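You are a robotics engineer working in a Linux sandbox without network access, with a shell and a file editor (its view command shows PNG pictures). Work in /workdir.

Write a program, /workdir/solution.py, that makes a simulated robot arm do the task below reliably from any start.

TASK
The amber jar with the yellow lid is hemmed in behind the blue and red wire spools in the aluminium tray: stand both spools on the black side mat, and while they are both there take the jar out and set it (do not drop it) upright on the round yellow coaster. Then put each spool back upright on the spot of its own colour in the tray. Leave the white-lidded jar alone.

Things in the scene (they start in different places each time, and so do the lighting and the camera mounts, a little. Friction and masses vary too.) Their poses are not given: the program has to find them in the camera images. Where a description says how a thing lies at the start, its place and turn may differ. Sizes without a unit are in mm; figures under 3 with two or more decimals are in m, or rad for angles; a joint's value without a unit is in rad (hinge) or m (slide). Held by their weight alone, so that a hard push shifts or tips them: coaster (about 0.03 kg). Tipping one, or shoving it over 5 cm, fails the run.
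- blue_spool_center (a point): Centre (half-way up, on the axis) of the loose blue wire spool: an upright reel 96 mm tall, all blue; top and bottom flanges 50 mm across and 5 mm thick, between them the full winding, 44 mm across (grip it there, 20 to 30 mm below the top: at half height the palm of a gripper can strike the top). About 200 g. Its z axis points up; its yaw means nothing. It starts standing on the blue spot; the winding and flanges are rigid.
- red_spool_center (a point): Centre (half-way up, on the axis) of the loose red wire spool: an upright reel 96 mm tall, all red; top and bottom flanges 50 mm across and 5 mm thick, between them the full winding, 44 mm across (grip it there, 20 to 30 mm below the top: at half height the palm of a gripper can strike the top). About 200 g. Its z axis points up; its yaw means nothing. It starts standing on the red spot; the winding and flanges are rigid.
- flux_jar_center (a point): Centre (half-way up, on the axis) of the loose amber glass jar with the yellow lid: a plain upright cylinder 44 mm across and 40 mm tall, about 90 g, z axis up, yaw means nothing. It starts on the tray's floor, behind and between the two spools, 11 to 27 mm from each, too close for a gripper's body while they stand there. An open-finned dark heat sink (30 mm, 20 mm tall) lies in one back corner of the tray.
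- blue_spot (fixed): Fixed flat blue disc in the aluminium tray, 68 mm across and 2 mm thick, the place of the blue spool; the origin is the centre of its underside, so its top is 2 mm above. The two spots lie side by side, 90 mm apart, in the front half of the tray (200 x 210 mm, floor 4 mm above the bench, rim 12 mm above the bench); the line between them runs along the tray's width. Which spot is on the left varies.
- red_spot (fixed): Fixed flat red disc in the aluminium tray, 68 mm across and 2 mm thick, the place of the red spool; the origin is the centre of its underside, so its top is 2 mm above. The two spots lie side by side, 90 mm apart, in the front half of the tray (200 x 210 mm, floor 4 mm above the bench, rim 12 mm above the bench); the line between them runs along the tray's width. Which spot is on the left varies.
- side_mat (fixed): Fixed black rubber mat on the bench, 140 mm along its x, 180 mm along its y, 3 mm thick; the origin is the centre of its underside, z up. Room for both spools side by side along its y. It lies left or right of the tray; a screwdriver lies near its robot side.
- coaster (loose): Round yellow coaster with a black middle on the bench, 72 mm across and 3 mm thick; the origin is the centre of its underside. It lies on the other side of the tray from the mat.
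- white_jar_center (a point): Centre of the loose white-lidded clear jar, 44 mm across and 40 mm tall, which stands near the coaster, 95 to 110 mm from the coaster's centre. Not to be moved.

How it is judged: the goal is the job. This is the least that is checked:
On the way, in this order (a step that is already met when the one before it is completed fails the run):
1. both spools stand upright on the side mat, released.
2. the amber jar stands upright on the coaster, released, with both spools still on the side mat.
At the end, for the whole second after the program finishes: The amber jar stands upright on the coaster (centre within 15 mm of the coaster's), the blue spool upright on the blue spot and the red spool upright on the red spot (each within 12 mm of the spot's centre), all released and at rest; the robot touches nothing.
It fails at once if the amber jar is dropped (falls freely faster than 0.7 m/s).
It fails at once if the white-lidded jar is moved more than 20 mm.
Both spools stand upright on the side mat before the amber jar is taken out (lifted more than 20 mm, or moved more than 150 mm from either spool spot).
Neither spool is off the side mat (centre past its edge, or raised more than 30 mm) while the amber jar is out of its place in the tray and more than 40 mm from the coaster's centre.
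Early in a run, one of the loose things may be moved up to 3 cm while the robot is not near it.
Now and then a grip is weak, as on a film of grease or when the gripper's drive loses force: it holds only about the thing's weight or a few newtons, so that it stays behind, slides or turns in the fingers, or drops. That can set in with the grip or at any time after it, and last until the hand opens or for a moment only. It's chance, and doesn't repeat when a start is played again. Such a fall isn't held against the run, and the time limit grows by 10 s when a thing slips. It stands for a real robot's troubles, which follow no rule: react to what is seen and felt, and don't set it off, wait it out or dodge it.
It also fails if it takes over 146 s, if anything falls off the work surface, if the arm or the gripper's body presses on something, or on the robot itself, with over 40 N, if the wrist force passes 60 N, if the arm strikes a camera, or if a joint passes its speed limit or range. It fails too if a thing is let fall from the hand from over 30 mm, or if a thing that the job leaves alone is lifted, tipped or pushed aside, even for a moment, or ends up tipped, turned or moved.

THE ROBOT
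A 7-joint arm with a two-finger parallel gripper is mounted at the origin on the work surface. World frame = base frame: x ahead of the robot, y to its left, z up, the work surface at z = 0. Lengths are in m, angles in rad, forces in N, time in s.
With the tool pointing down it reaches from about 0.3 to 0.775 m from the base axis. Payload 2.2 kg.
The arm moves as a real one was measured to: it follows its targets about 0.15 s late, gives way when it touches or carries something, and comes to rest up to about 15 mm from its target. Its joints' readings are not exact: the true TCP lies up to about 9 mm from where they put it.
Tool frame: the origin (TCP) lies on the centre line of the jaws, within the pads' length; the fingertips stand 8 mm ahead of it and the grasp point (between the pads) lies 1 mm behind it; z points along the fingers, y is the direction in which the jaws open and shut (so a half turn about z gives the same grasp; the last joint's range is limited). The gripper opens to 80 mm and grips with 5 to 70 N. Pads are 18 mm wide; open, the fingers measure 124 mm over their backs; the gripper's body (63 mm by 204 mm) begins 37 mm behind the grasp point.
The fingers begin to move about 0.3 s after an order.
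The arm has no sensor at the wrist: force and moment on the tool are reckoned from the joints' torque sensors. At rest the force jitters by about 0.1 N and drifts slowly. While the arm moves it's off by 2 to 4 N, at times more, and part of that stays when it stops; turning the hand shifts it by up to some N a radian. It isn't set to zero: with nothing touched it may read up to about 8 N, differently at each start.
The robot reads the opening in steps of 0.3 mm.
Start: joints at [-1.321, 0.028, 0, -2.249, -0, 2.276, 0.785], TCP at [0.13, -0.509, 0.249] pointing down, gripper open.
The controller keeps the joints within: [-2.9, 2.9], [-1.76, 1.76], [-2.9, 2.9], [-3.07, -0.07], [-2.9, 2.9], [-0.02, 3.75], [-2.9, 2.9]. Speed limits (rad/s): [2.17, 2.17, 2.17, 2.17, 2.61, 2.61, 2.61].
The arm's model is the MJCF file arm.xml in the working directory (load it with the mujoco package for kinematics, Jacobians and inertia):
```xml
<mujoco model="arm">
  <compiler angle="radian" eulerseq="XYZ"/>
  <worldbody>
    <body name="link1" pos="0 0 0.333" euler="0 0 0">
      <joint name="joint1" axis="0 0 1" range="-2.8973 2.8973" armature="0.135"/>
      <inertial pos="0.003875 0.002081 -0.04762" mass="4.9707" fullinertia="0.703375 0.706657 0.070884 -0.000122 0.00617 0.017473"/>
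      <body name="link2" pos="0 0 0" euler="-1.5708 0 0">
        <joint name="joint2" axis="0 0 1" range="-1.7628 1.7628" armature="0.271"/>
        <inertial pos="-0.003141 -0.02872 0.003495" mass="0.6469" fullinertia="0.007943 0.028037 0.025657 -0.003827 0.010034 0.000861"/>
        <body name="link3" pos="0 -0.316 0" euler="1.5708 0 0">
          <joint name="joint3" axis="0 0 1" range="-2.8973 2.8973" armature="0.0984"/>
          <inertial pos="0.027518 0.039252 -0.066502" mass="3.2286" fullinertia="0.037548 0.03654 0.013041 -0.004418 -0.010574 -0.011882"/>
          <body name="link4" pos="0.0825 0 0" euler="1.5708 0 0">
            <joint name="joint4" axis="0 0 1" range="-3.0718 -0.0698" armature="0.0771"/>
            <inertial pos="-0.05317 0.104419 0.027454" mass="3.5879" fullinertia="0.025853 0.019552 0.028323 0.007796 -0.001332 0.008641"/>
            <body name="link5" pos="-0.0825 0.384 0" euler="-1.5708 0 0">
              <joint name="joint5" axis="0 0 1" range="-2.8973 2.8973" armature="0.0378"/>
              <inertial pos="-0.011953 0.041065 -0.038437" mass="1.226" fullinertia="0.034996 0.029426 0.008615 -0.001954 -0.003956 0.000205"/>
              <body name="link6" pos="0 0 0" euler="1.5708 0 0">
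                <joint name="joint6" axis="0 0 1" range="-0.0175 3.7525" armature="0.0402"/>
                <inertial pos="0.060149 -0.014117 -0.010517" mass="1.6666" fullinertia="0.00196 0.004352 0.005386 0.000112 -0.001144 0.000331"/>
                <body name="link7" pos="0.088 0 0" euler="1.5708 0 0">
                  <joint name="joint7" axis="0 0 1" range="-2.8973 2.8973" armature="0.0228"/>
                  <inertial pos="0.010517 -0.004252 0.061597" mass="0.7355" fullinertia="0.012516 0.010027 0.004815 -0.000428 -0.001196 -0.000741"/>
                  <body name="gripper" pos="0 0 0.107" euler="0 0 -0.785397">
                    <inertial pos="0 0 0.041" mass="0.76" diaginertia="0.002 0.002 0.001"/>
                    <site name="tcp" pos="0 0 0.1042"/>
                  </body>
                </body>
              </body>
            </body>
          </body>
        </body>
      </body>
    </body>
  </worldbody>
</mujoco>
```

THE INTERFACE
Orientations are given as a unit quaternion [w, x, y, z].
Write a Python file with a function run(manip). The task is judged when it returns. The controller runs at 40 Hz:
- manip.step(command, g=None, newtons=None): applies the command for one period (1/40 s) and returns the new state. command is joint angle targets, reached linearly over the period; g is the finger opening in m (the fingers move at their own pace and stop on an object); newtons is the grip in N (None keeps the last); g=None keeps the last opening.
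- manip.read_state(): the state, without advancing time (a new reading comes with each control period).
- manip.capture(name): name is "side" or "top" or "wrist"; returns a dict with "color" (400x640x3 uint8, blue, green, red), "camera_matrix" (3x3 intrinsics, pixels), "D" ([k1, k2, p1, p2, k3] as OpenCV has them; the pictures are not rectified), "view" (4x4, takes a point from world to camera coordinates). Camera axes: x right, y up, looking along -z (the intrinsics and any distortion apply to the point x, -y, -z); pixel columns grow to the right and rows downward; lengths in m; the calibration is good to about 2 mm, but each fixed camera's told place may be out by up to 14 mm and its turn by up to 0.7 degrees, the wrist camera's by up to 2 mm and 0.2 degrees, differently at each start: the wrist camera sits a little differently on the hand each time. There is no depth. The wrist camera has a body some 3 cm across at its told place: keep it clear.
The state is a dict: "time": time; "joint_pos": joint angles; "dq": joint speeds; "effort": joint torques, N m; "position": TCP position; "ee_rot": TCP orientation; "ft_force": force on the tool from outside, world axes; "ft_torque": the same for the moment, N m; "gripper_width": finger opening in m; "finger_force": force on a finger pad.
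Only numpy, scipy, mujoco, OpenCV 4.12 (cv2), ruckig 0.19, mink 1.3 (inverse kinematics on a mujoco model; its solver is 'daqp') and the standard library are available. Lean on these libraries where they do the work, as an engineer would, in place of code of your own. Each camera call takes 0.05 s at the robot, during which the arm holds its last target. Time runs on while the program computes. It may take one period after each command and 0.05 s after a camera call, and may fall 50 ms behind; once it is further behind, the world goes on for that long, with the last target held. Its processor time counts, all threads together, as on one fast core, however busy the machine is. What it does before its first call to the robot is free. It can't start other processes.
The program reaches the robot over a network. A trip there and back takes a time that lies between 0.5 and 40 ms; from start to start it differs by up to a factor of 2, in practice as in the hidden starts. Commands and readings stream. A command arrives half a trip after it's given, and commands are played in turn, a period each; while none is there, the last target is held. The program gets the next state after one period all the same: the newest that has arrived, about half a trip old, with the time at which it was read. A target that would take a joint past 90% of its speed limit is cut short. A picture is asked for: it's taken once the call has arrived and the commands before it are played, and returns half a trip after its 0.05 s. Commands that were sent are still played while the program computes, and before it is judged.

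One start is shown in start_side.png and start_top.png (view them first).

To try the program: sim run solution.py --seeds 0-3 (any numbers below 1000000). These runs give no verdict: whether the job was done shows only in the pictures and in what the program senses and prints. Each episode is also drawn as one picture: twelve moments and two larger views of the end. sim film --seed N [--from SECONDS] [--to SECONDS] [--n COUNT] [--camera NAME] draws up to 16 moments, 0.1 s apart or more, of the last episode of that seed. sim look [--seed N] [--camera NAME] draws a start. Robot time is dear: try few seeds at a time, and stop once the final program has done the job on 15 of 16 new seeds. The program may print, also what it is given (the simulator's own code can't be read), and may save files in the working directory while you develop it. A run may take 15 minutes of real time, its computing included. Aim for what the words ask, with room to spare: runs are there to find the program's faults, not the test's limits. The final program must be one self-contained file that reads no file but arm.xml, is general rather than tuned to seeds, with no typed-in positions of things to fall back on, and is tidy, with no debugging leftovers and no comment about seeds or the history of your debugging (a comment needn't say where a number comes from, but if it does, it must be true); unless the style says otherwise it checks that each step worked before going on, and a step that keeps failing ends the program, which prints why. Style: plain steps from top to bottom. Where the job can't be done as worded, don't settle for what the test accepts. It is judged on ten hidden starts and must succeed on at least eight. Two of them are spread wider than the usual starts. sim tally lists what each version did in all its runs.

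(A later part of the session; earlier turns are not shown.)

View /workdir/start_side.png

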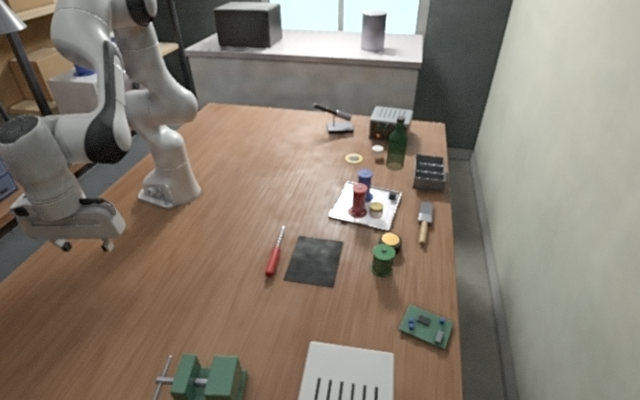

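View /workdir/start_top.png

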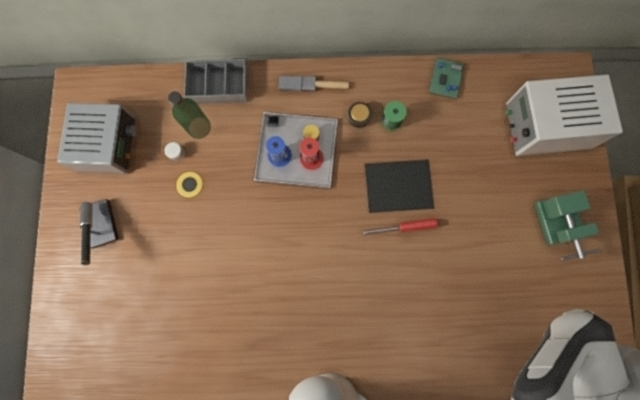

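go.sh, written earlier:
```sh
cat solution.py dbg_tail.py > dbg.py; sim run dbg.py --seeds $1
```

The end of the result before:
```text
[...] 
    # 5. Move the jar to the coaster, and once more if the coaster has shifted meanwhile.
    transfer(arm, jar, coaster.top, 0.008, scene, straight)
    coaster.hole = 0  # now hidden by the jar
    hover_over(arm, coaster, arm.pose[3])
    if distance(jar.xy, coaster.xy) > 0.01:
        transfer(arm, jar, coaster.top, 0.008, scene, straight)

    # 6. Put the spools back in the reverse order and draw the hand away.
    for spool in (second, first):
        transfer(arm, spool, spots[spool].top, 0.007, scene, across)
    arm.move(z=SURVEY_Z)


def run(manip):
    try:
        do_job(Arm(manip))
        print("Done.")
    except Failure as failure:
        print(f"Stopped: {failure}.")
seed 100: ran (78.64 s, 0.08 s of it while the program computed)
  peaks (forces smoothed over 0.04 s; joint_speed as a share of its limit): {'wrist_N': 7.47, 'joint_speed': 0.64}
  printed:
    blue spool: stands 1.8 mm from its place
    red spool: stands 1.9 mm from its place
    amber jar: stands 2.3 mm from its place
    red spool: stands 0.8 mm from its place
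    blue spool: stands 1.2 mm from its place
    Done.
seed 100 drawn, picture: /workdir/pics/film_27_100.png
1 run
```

```bash
cd /workdir; sim run solution.py --seeds 101-105
```

```text
seed 101: ran (94.68 s, 0.1 s of it while the program computed)
  peaks (forces smoothed over 0.04 s; joint_speed as a share of its limit): {'wrist_N': 12.6, 'joint_speed': 0.63}
  printed:
    red spool: stands 3.2 mm from its place
    blue spool: stands 1.5 mm from its place
    amber jar: stands 3.2 mm from its place
    blue spool: stands 2.4 mm from its place
    red spool: stands 2.7 mm from its place
    Done.
seed 102: ran (77.0 s, 0.17 s of it while the program computed)
  peaks (forces smoothed over 0.04 s; joint_speed as a share of its limit): {'wrist_N': 10.06, 'joint_speed': 0.75}
  printed:
    red spool: stands 1.6 mm from its place
    blue spool: stands 2.0 mm from its place
    amber jar: stands 0.9 mm from its place
    blue spool: stands 2.6 mm from its place
    red spool: stands 1.6 mm from its place
    Done.
seed 103: ran (89.06 s, 0.1 s of it while the program computed)
  peaks (forces smoothed over 0.04 s; joint_speed as a share of its limit): {'wrist_N': 12.05, 'joint_speed': 0.67}
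  printed:
    red spool: stands 2.8 mm from its place
    blue spool: stands 2.4 mm from its place
    amber jar: stands 2.6 mm from its place
    blue spool: stands 1.9 mm from its place
    red spool: stands 1.6 mm from its place
    Done.
seed 104: ran (78.94 s, 0.19 s of it while the program computed)
  peaks (forces smoothed over 0.04 s; joint_speed as a share of its limit): {'wrist_N': 12.63, 'joint_speed': 0.7}
  printed:
    red spool: stands 1.8 mm from its place
    blue spool: stands 1.3 mm from its place
    amber jar: stands 2.4 mm from its place
    blue spool: stands 1.6 mm from its place
    red spool: stands 1.1 mm from its place
    Done.
seed 105: ran (81.22 s, 0.19 s of it while the program computed)
  peaks (forces smoothed over 0.04 s; joint_speed as a share of its limit): {'wrist_N': 13.38, 'joint_speed': 0.65}
  printed:
    blue spool: stands 2.4 mm from its place
    red spool: stands 2.6 mm from its place
    amber jar: stands 3.3 mm from its place
    red spool: stands 2.6 mm from its place
    blue spool: stands 2.0 mm from its place
    Done.
seed 101 drawn, picture: /workdir/pics/film_32_101.png
seed 102 drawn, picture: /workdir/pics/film_32_102.png
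seed 103 drawn, picture: /workdir/pics/film_32_103.png
seed 104 drawn, picture: /workdir/pics/film_32_104.png
seed 105 drawn, picture: /workdir/pics/film_32_105.png
5 run
```

View /workdir/pics/film_32_101.png

```bash
cd /workdir; sim run solution.py --seeds 106-110
```

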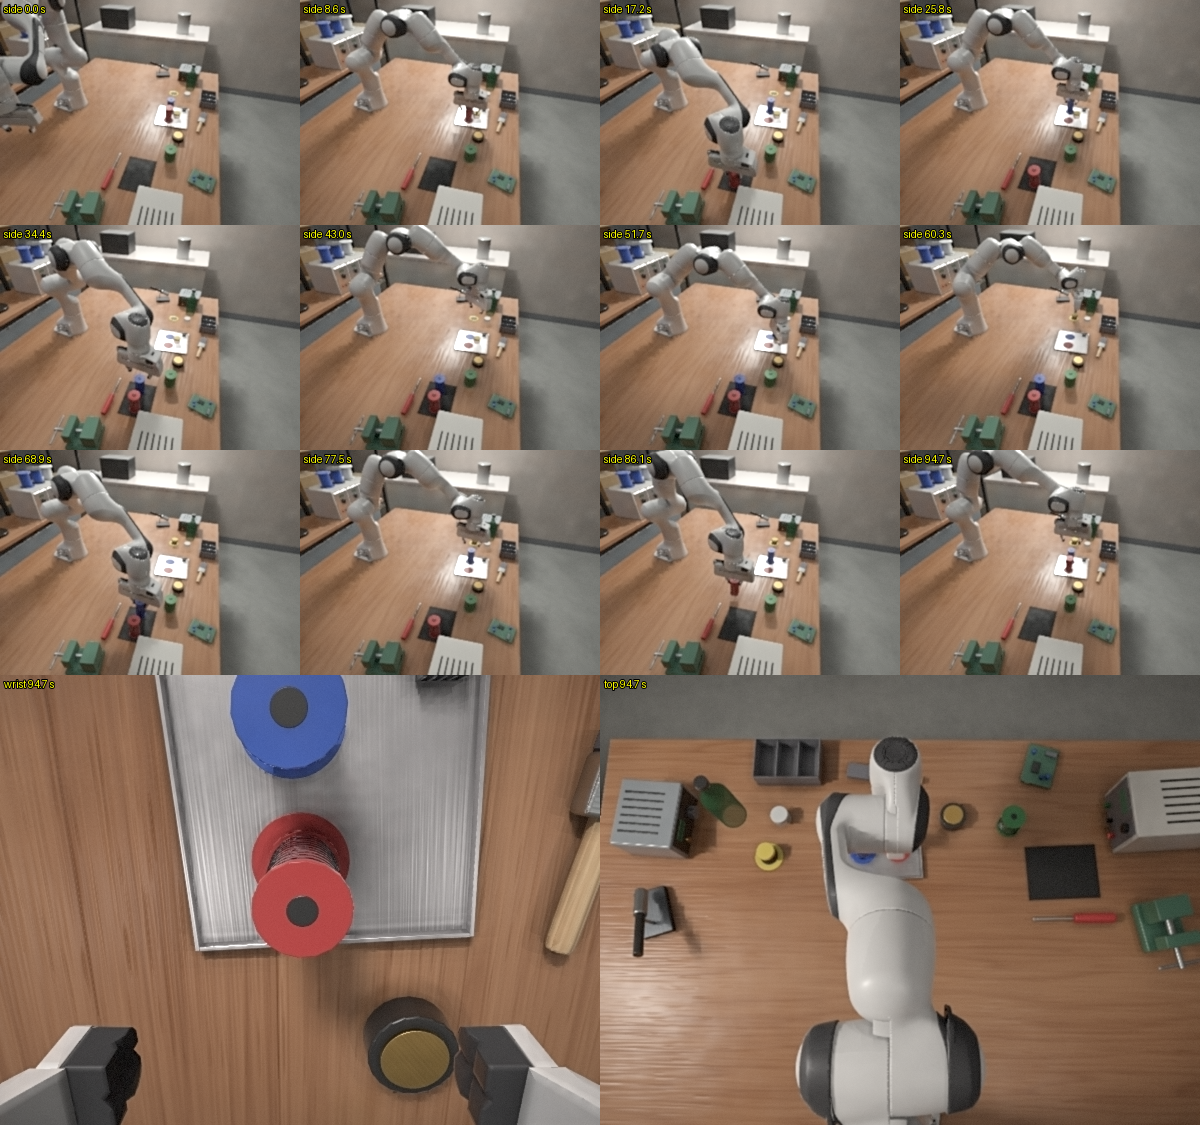

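```text
seed 106: ran (81.08 s, 0.15 s of it while the program computed)
  peaks (forces smoothed over 0.04 s; joint_speed as a share of its limit): {'wrist_N': 13.5, 'joint_speed': 0.6}
  printed:
    red spool: stands 2.3 mm from its place
    blue spool: stands 1.9 mm from its place
    amber jar: stands 2.7 mm from its place
    blue spool: stands 0.6 mm from its place
    red spool: stands 0.1 mm from its place
    Done.
seed 107: ran (92.87 s, 0.17 s of it while the program computed)
  peaks (forces smoothed over 0.04 s; joint_speed as a share of its limit): {'wrist_N': 12.2, 'joint_speed': 0.61}
  printed:
    blue spool: stands 2.0 mm from its place
    red spool: stands 1.6 mm from its place
    amber jar: stands 3.7 mm from its place
    red spool: stands 2.0 mm from its place
    blue spool: it was not felt to touch down
    blue spool: stands 1.9 mm from its place
    Done.
seed 108: ran (85.59 s, 0.22 s of it while the program computed)
  peaks (forces smoothed over 0.04 s; joint_speed as a share of its limit): {'wrist_N': 11.29, 'joint_speed': 0.58}
  printed:
    red spool: stands 2.0 mm from its place
    blue spool: stands 1.7 mm from its place
    amber jar: stands 2.6 mm from its place
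    blue spool: stands 1.9 mm from its place
    red spool: stands 2.1 mm from its place
    Done.
seed 109: ran (92.03 s, 0.14 s of it while the program computed)
  peaks (forces smoothed over 0.04 s; joint_speed as a share of its limit): {'wrist_N': 11.57, 'joint_speed': 0.63}
  printed:
    red spool: stands 4.2 mm from its place
    blue spool: stands 3.7 mm from its place
    amber jar: stands 3.5 mm from its place
    blue spool: stands 3.2 mm from its place
    red spool: it was not felt to touch down
    red spool: stands 3.4 mm from its place
    Done.
seed 110: ran (86.57 s, 0.14 s of it while the program computed)
  peaks (forces smoothed over 0.04 s; joint_speed as a share of its limit): {'wrist_N': 11.44, 'joint_speed': 0.62}
  printed:
    blue spool: stands 2.4 mm from its place
    red spool: stands 3.2 mm from its place
    amber jar: stands 3.3 mm from its place
    red spool: stands 1.7 mm from its place
    blue spool: stands 2.2 mm from its place
    Done.
seed 106 drawn, picture: /workdir/pics/film_37_106.png
seed 107 drawn, picture: /workdir/pics/film_37_107.png
seed 108 drawn, picture: /workdir/pics/film_37_108.png
seed 109 drawn, picture: /workdir/pics/film_37_109.png
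seed 110 drawn, picture: /workdir/pics/film_37_110.png
5 run
```

```bash
cd /workdir; f=$(sim film --seed 109 --from 80 --to 90 --n 16 --camera wrist | grep -o '/workdir.*png'); cp $f m2.png; sim run solution.py --seeds 111-115
```

View /workdir/m2.png

```text
seed 111: ran (81.69 s, 0.08 s of it while the program computed)
  peaks (forces smoothed over 0.04 s; joint_speed as a share of its limit): {'wrist_N': 9.9, 'joint_speed': 0.79}
  printed:
    red spool: stands 2.9 mm from its place
    blue spool: stands 2.5 mm from its place
    amber jar: stands 3.0 mm from its place
    blue spool: stands 2.1 mm from its place
    red spool: stands 3.0 mm from its place
    Done.
seed 112: ran (82.38 s, 0.08 s of it while the program computed)
  peaks (forces smoothed over 0.04 s; joint_speed as a share of its limit): {'wrist_N': 11.58, 'joint_speed': 0.73}
  printed:
    red spool: stands 3.0 mm from its place
    blue spool: stands 3.5 mm from its place
    amber jar: stands 3.7 mm from its place
    blue spool: stands 2.6 mm from its place
    red spool: stands 1.3 mm from its place
    Done.
seed 113: ran (91.52 s, 0.08 s of it while the program computed)
  peaks (forces smoothed over 0.04 s; joint_speed as a share of its limit): {'wrist_N': 12.93, 'joint_speed': 0.63}
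  printed:
    blue spool: stands 1.9 mm from its place
    red spool: stands 2.2 mm from its place
    amber jar: it slipped out of the fingers
    amber jar: stands 2.9 mm from its place
    red spool: stands 2.3 mm from its place
    blue spool: stands 2.2 mm from its place
    Done.
seed 114: ran (90.54 s, 0.14 s of it while the program computed)
  peaks (forces smoothed over 0.04 s; joint_speed as a share of its limit): {'wrist_N': 11.52, 'joint_speed': 0.72}
  printed:
    blue spool: stands 1.7 mm from its place
    red spool: it was not felt to touch down
    red spool: stands 1.9 mm from its place
    amber jar: stands 2.6 mm from its place
    red spool: stands 2.1 mm from its place
    blue spool: stands 2.0 mm from its place
    Done.
seed 115: ran (78.18 s, 0.09 s of it while the program computed)
  peaks (forces smoothed over 0.04 s; joint_speed as a share of its limit): {'wrist_N': 10.13, 'joint_speed': 0.63}
  printed:
    blue spool: stands 1.9 mm from its place
    red spool: stands 1.8 mm from its place
    amber jar: stands 2.6 mm from its place
    red spool: stands 1.0 mm from its place
    blue spool: stands 1.1 mm from its place
    Done.
seed 111 drawn, picture: /workdir/pics/film_42_111.png
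seed 112 drawn, picture: /workdir/pics/film_42_112.png
seed 113 drawn, picture: /workdir/pics/film_42_113.png
seed 114 drawn, picture: /workdir/pics/film_42_114.png
seed 115 drawn, picture: /workdir/pics/film_42_115.png
5 run
```

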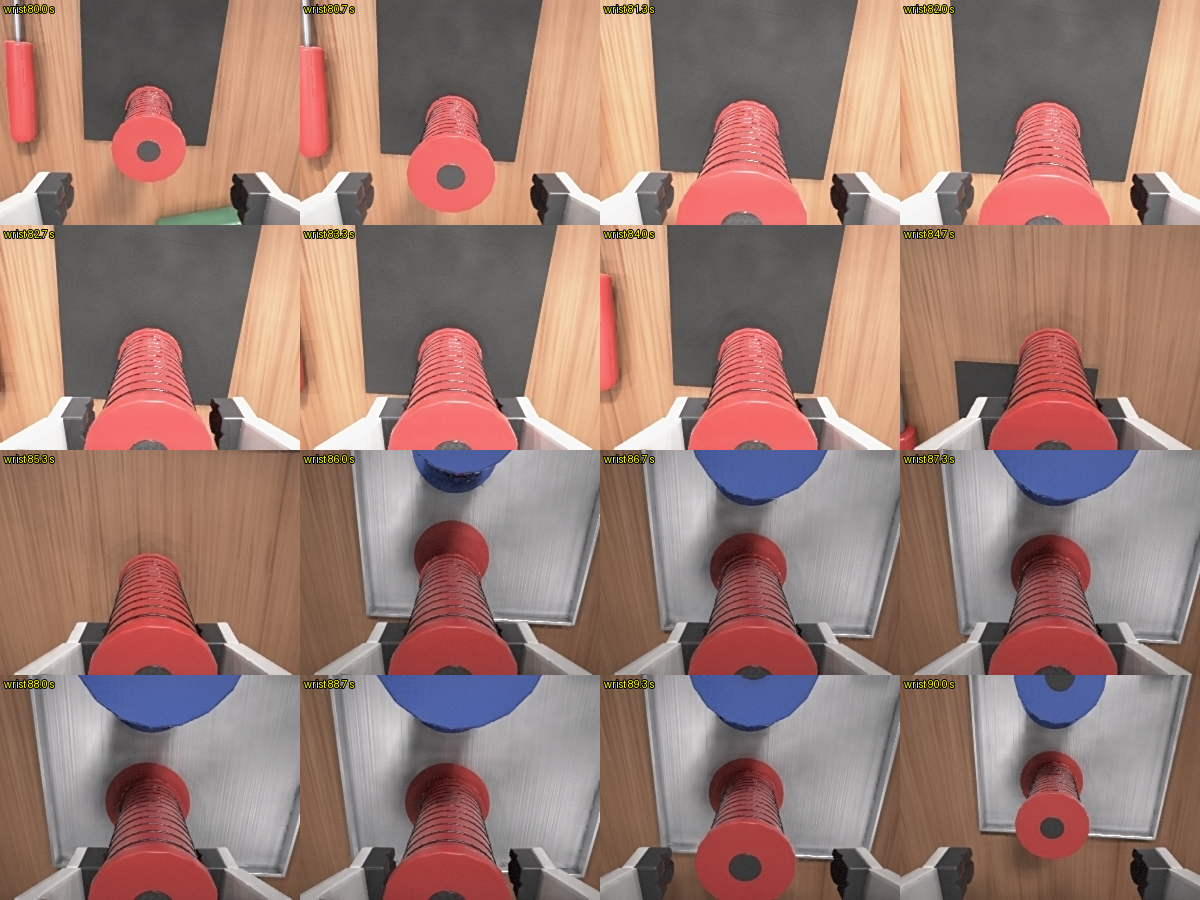

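```bash
cd /workdir; a=$(sim film --seed 109 --from 72 --to 80 --n 12 --camera wrist | grep -o '/workdir.*png'); cp $a a.png; b=$(sim film --seed 113 --from 45 --to 60 --n 16 --camera wrist | grep -o '/workdir.*png'); cp $b b.png; python - <<'E'
import cv2,glob,numpy as np
cv2.imwrite('m2.png',np.vstack([cv2.imread('a.png'),cv2.imread('b.png')]))
I=[cv2.resize(cv2.imread(f'pics/film_{27 if s==100 else 32+5*((s-101)//5)}_{s}.png')[675:],(660,248),interpolation=3) for s in range(100,116)]
I+=[I[0]*0]*2
cv2.imwrite('m.png',np.vstack([np.hstack(I[k:k+3]) for k in range(0,18,3)]))
E
sim tally
```

View /workdir/m2.png

View /workdir/m.png

```text
version 1, probe0.py: 2 runs, on seeds 1-2; peak wrist force 0 N, highest fall 0 mm, largest shift of a thing to be left alone 0 mm
version 2, probe1.py: 1 runs, on seeds 1; peak wrist force 15 N, highest fall 0 mm, largest shift of a thing to be left alone 0 mm
version 3, dbg.py: 1 runs, on seeds 1; peak wrist force 6 N, highest fall 0 mm, largest shift of a thing to be left alone 0 mm
version 4, dbg.py: 6 runs, on seeds 2-7; peak wrist force 12 N, highest fall 0 mm, largest shift of a thing to be left alone 0 mm
version 5, dbg.py: 6 runs, on seeds 4,9-11,13-14; peak wrist force 13 N, highest fall 0 mm, largest shift of a thing to be left alone 0 mm
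version 6, dbg.py: 3 runs, on seeds 27,37,42; peak wrist force 4 N, highest fall 0 mm, largest shift of a thing to be left alone 0 mm
version 7, dbgi.py: 3 runs, on seeds 29,35,46; peak wrist force 4 N, highest fall 0 mm, largest shift of a thing to be left alone 0 mm
version 8, dbg.py: 1 runs, on seeds 42; peak wrist force 12 N, highest fall 0 mm, largest shift of a thing to be left alone 0 mm
version 9, dbgi.py: 3 runs, on seeds 27,35,37; peak wrist force 10 N, highest fall 18 mm, largest shift of a thing to be left alone 0 mm
version 10, solution.py as it stands: 16 runs, on seeds 100-115; peak wrist force 14 N, highest fall 0 mm, largest shift of a thing to be left alone 0 mm
```

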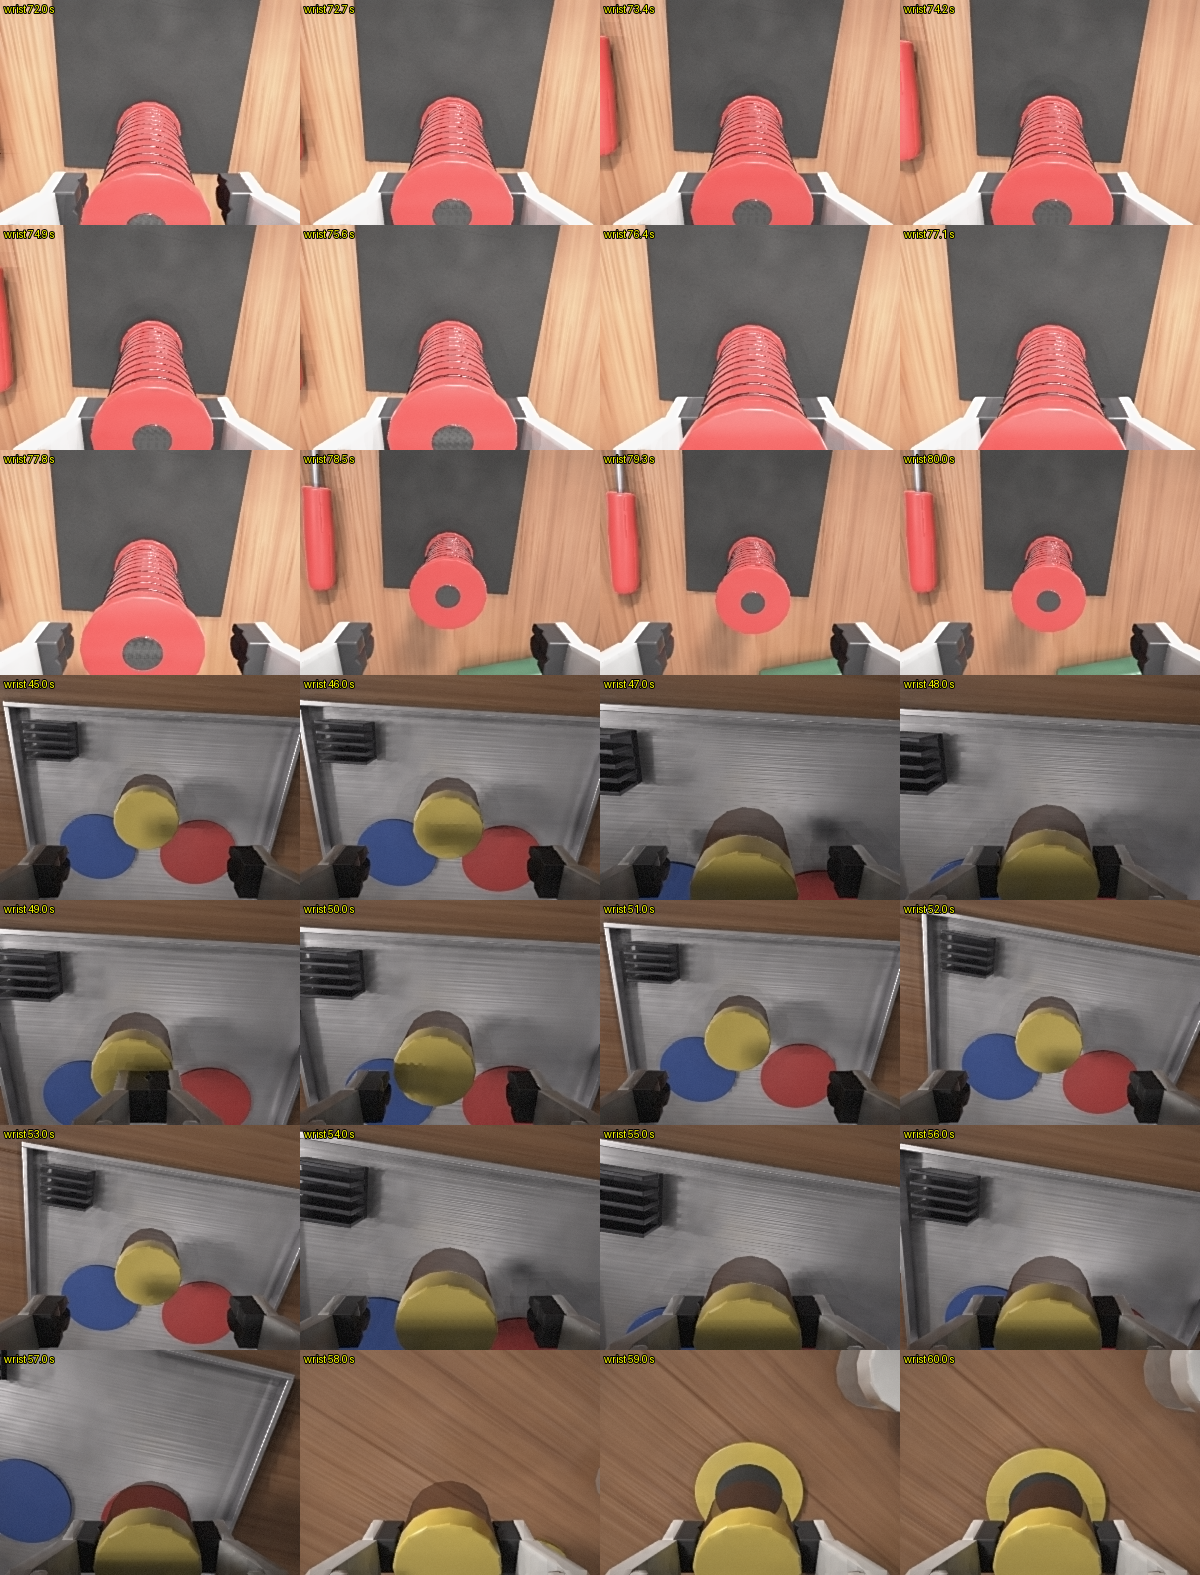

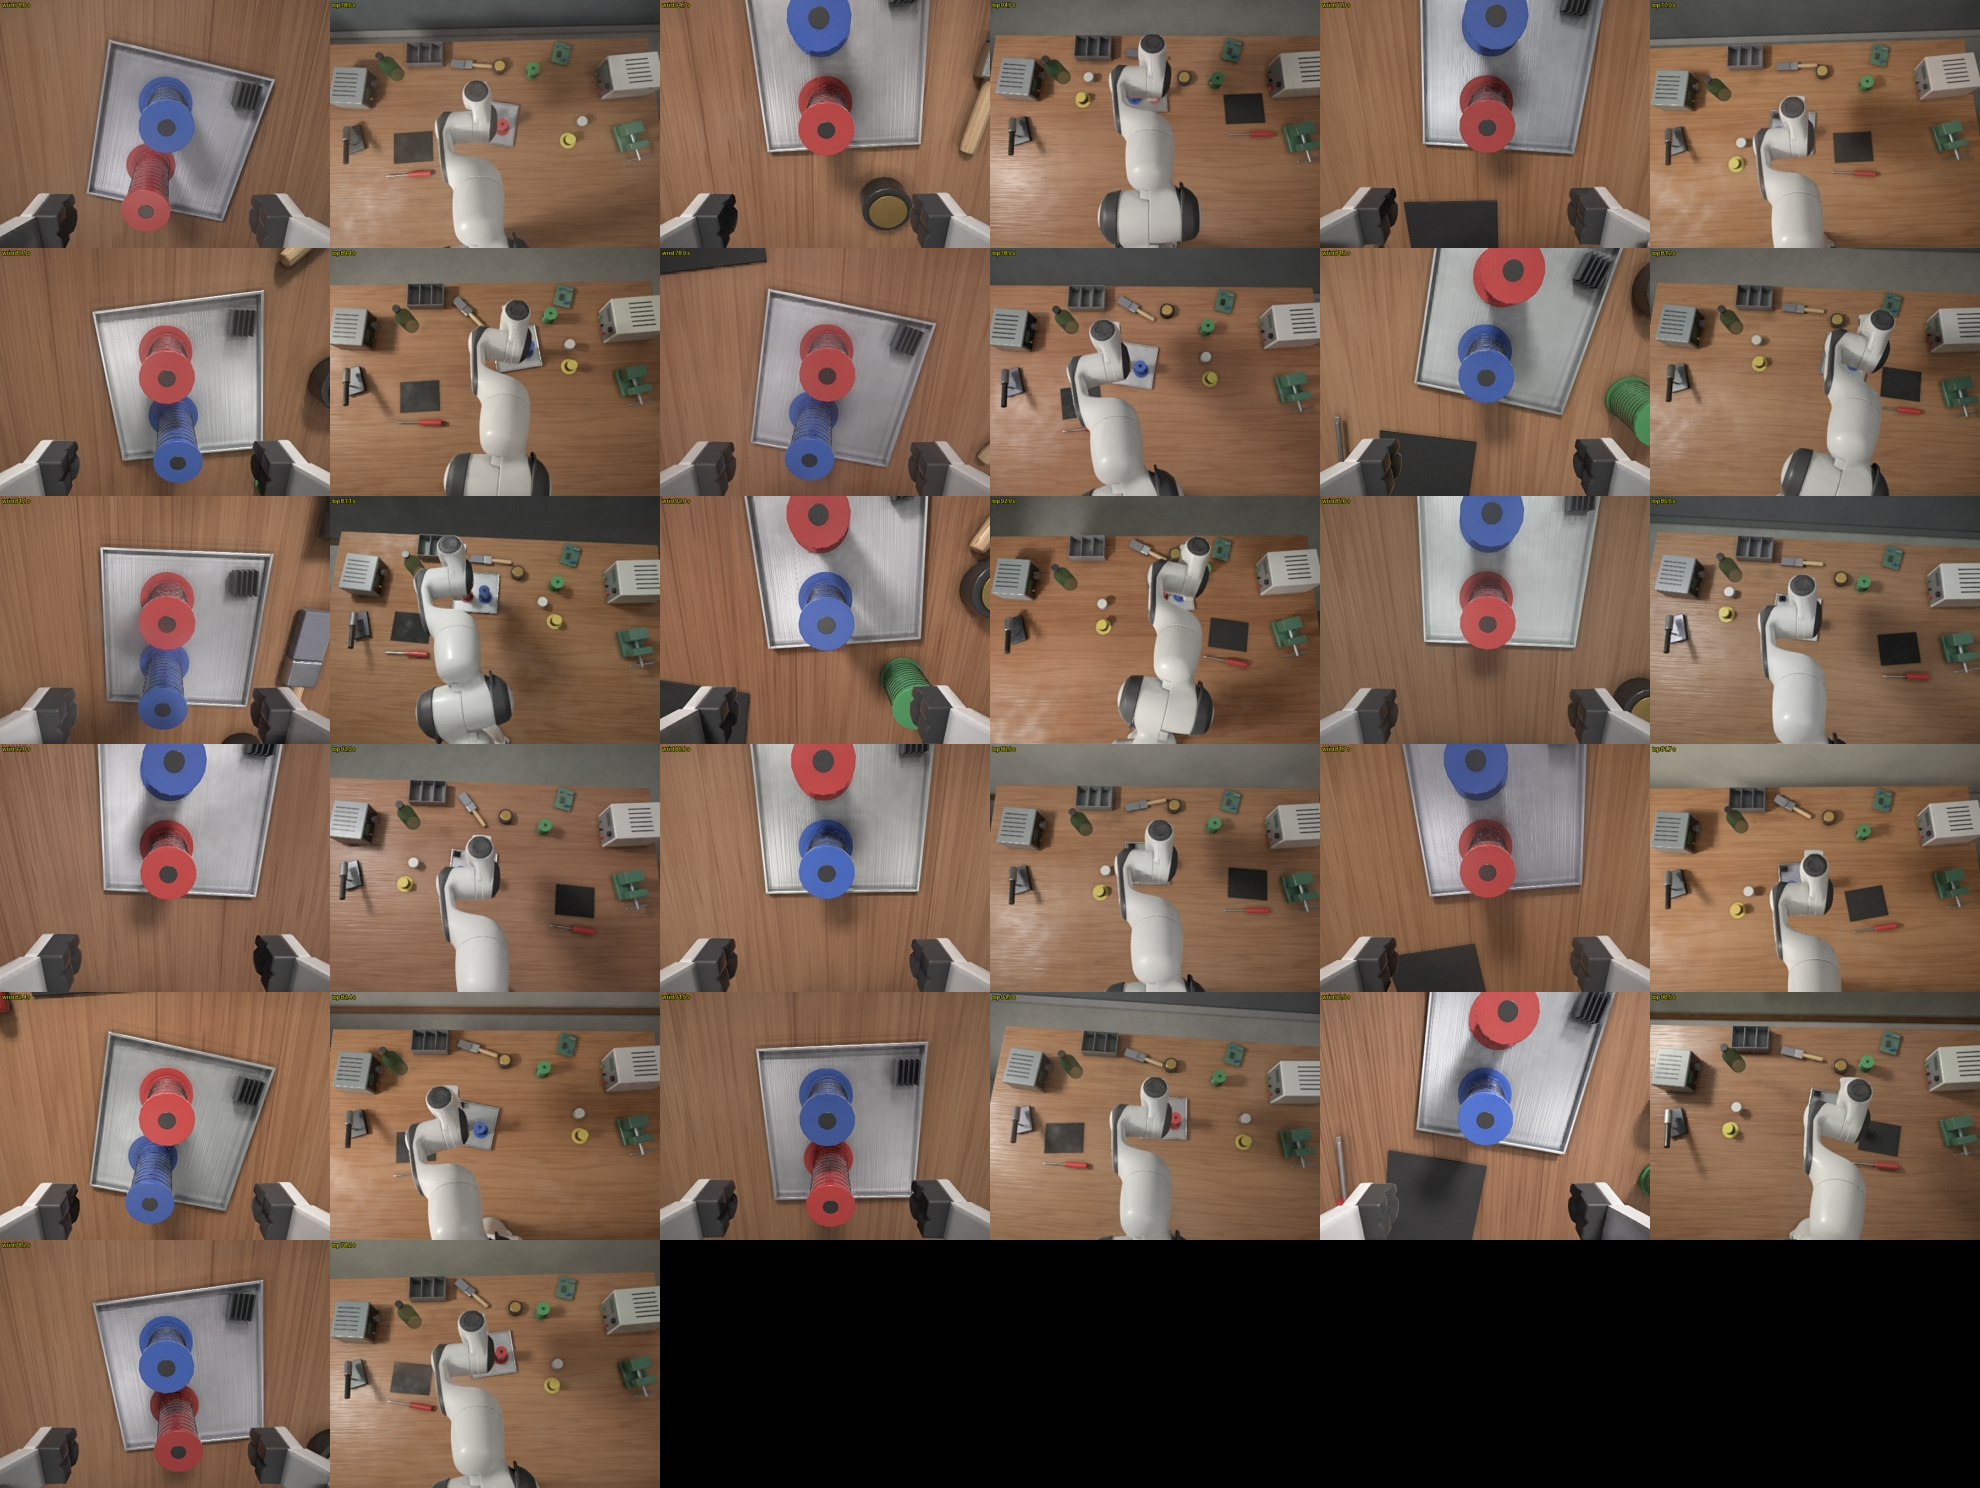

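```bash
cd /workdir; rm -rf d __pycache__ probe0.py probe1.py an.py an2.py off.py off[2-6].py dbg.py dbgi.py dbg_tail.py inj.py ed.py lg.py go.sh o.txt looks.txt a.png b.png m.png m2.png m3.png; ls; grep -nEi 'seed|debug|pickle' solution.py; sim tally | tail -1
```

```text
arm.xml
pics
solution.py
start_side.png
start_top.png
version 10, solution.py as it stands: 16 runs, on seeds 100-115; peak wrist force 14 N, highest fall 0 mm, largest shift of a thing to be left alone 0 mm
```

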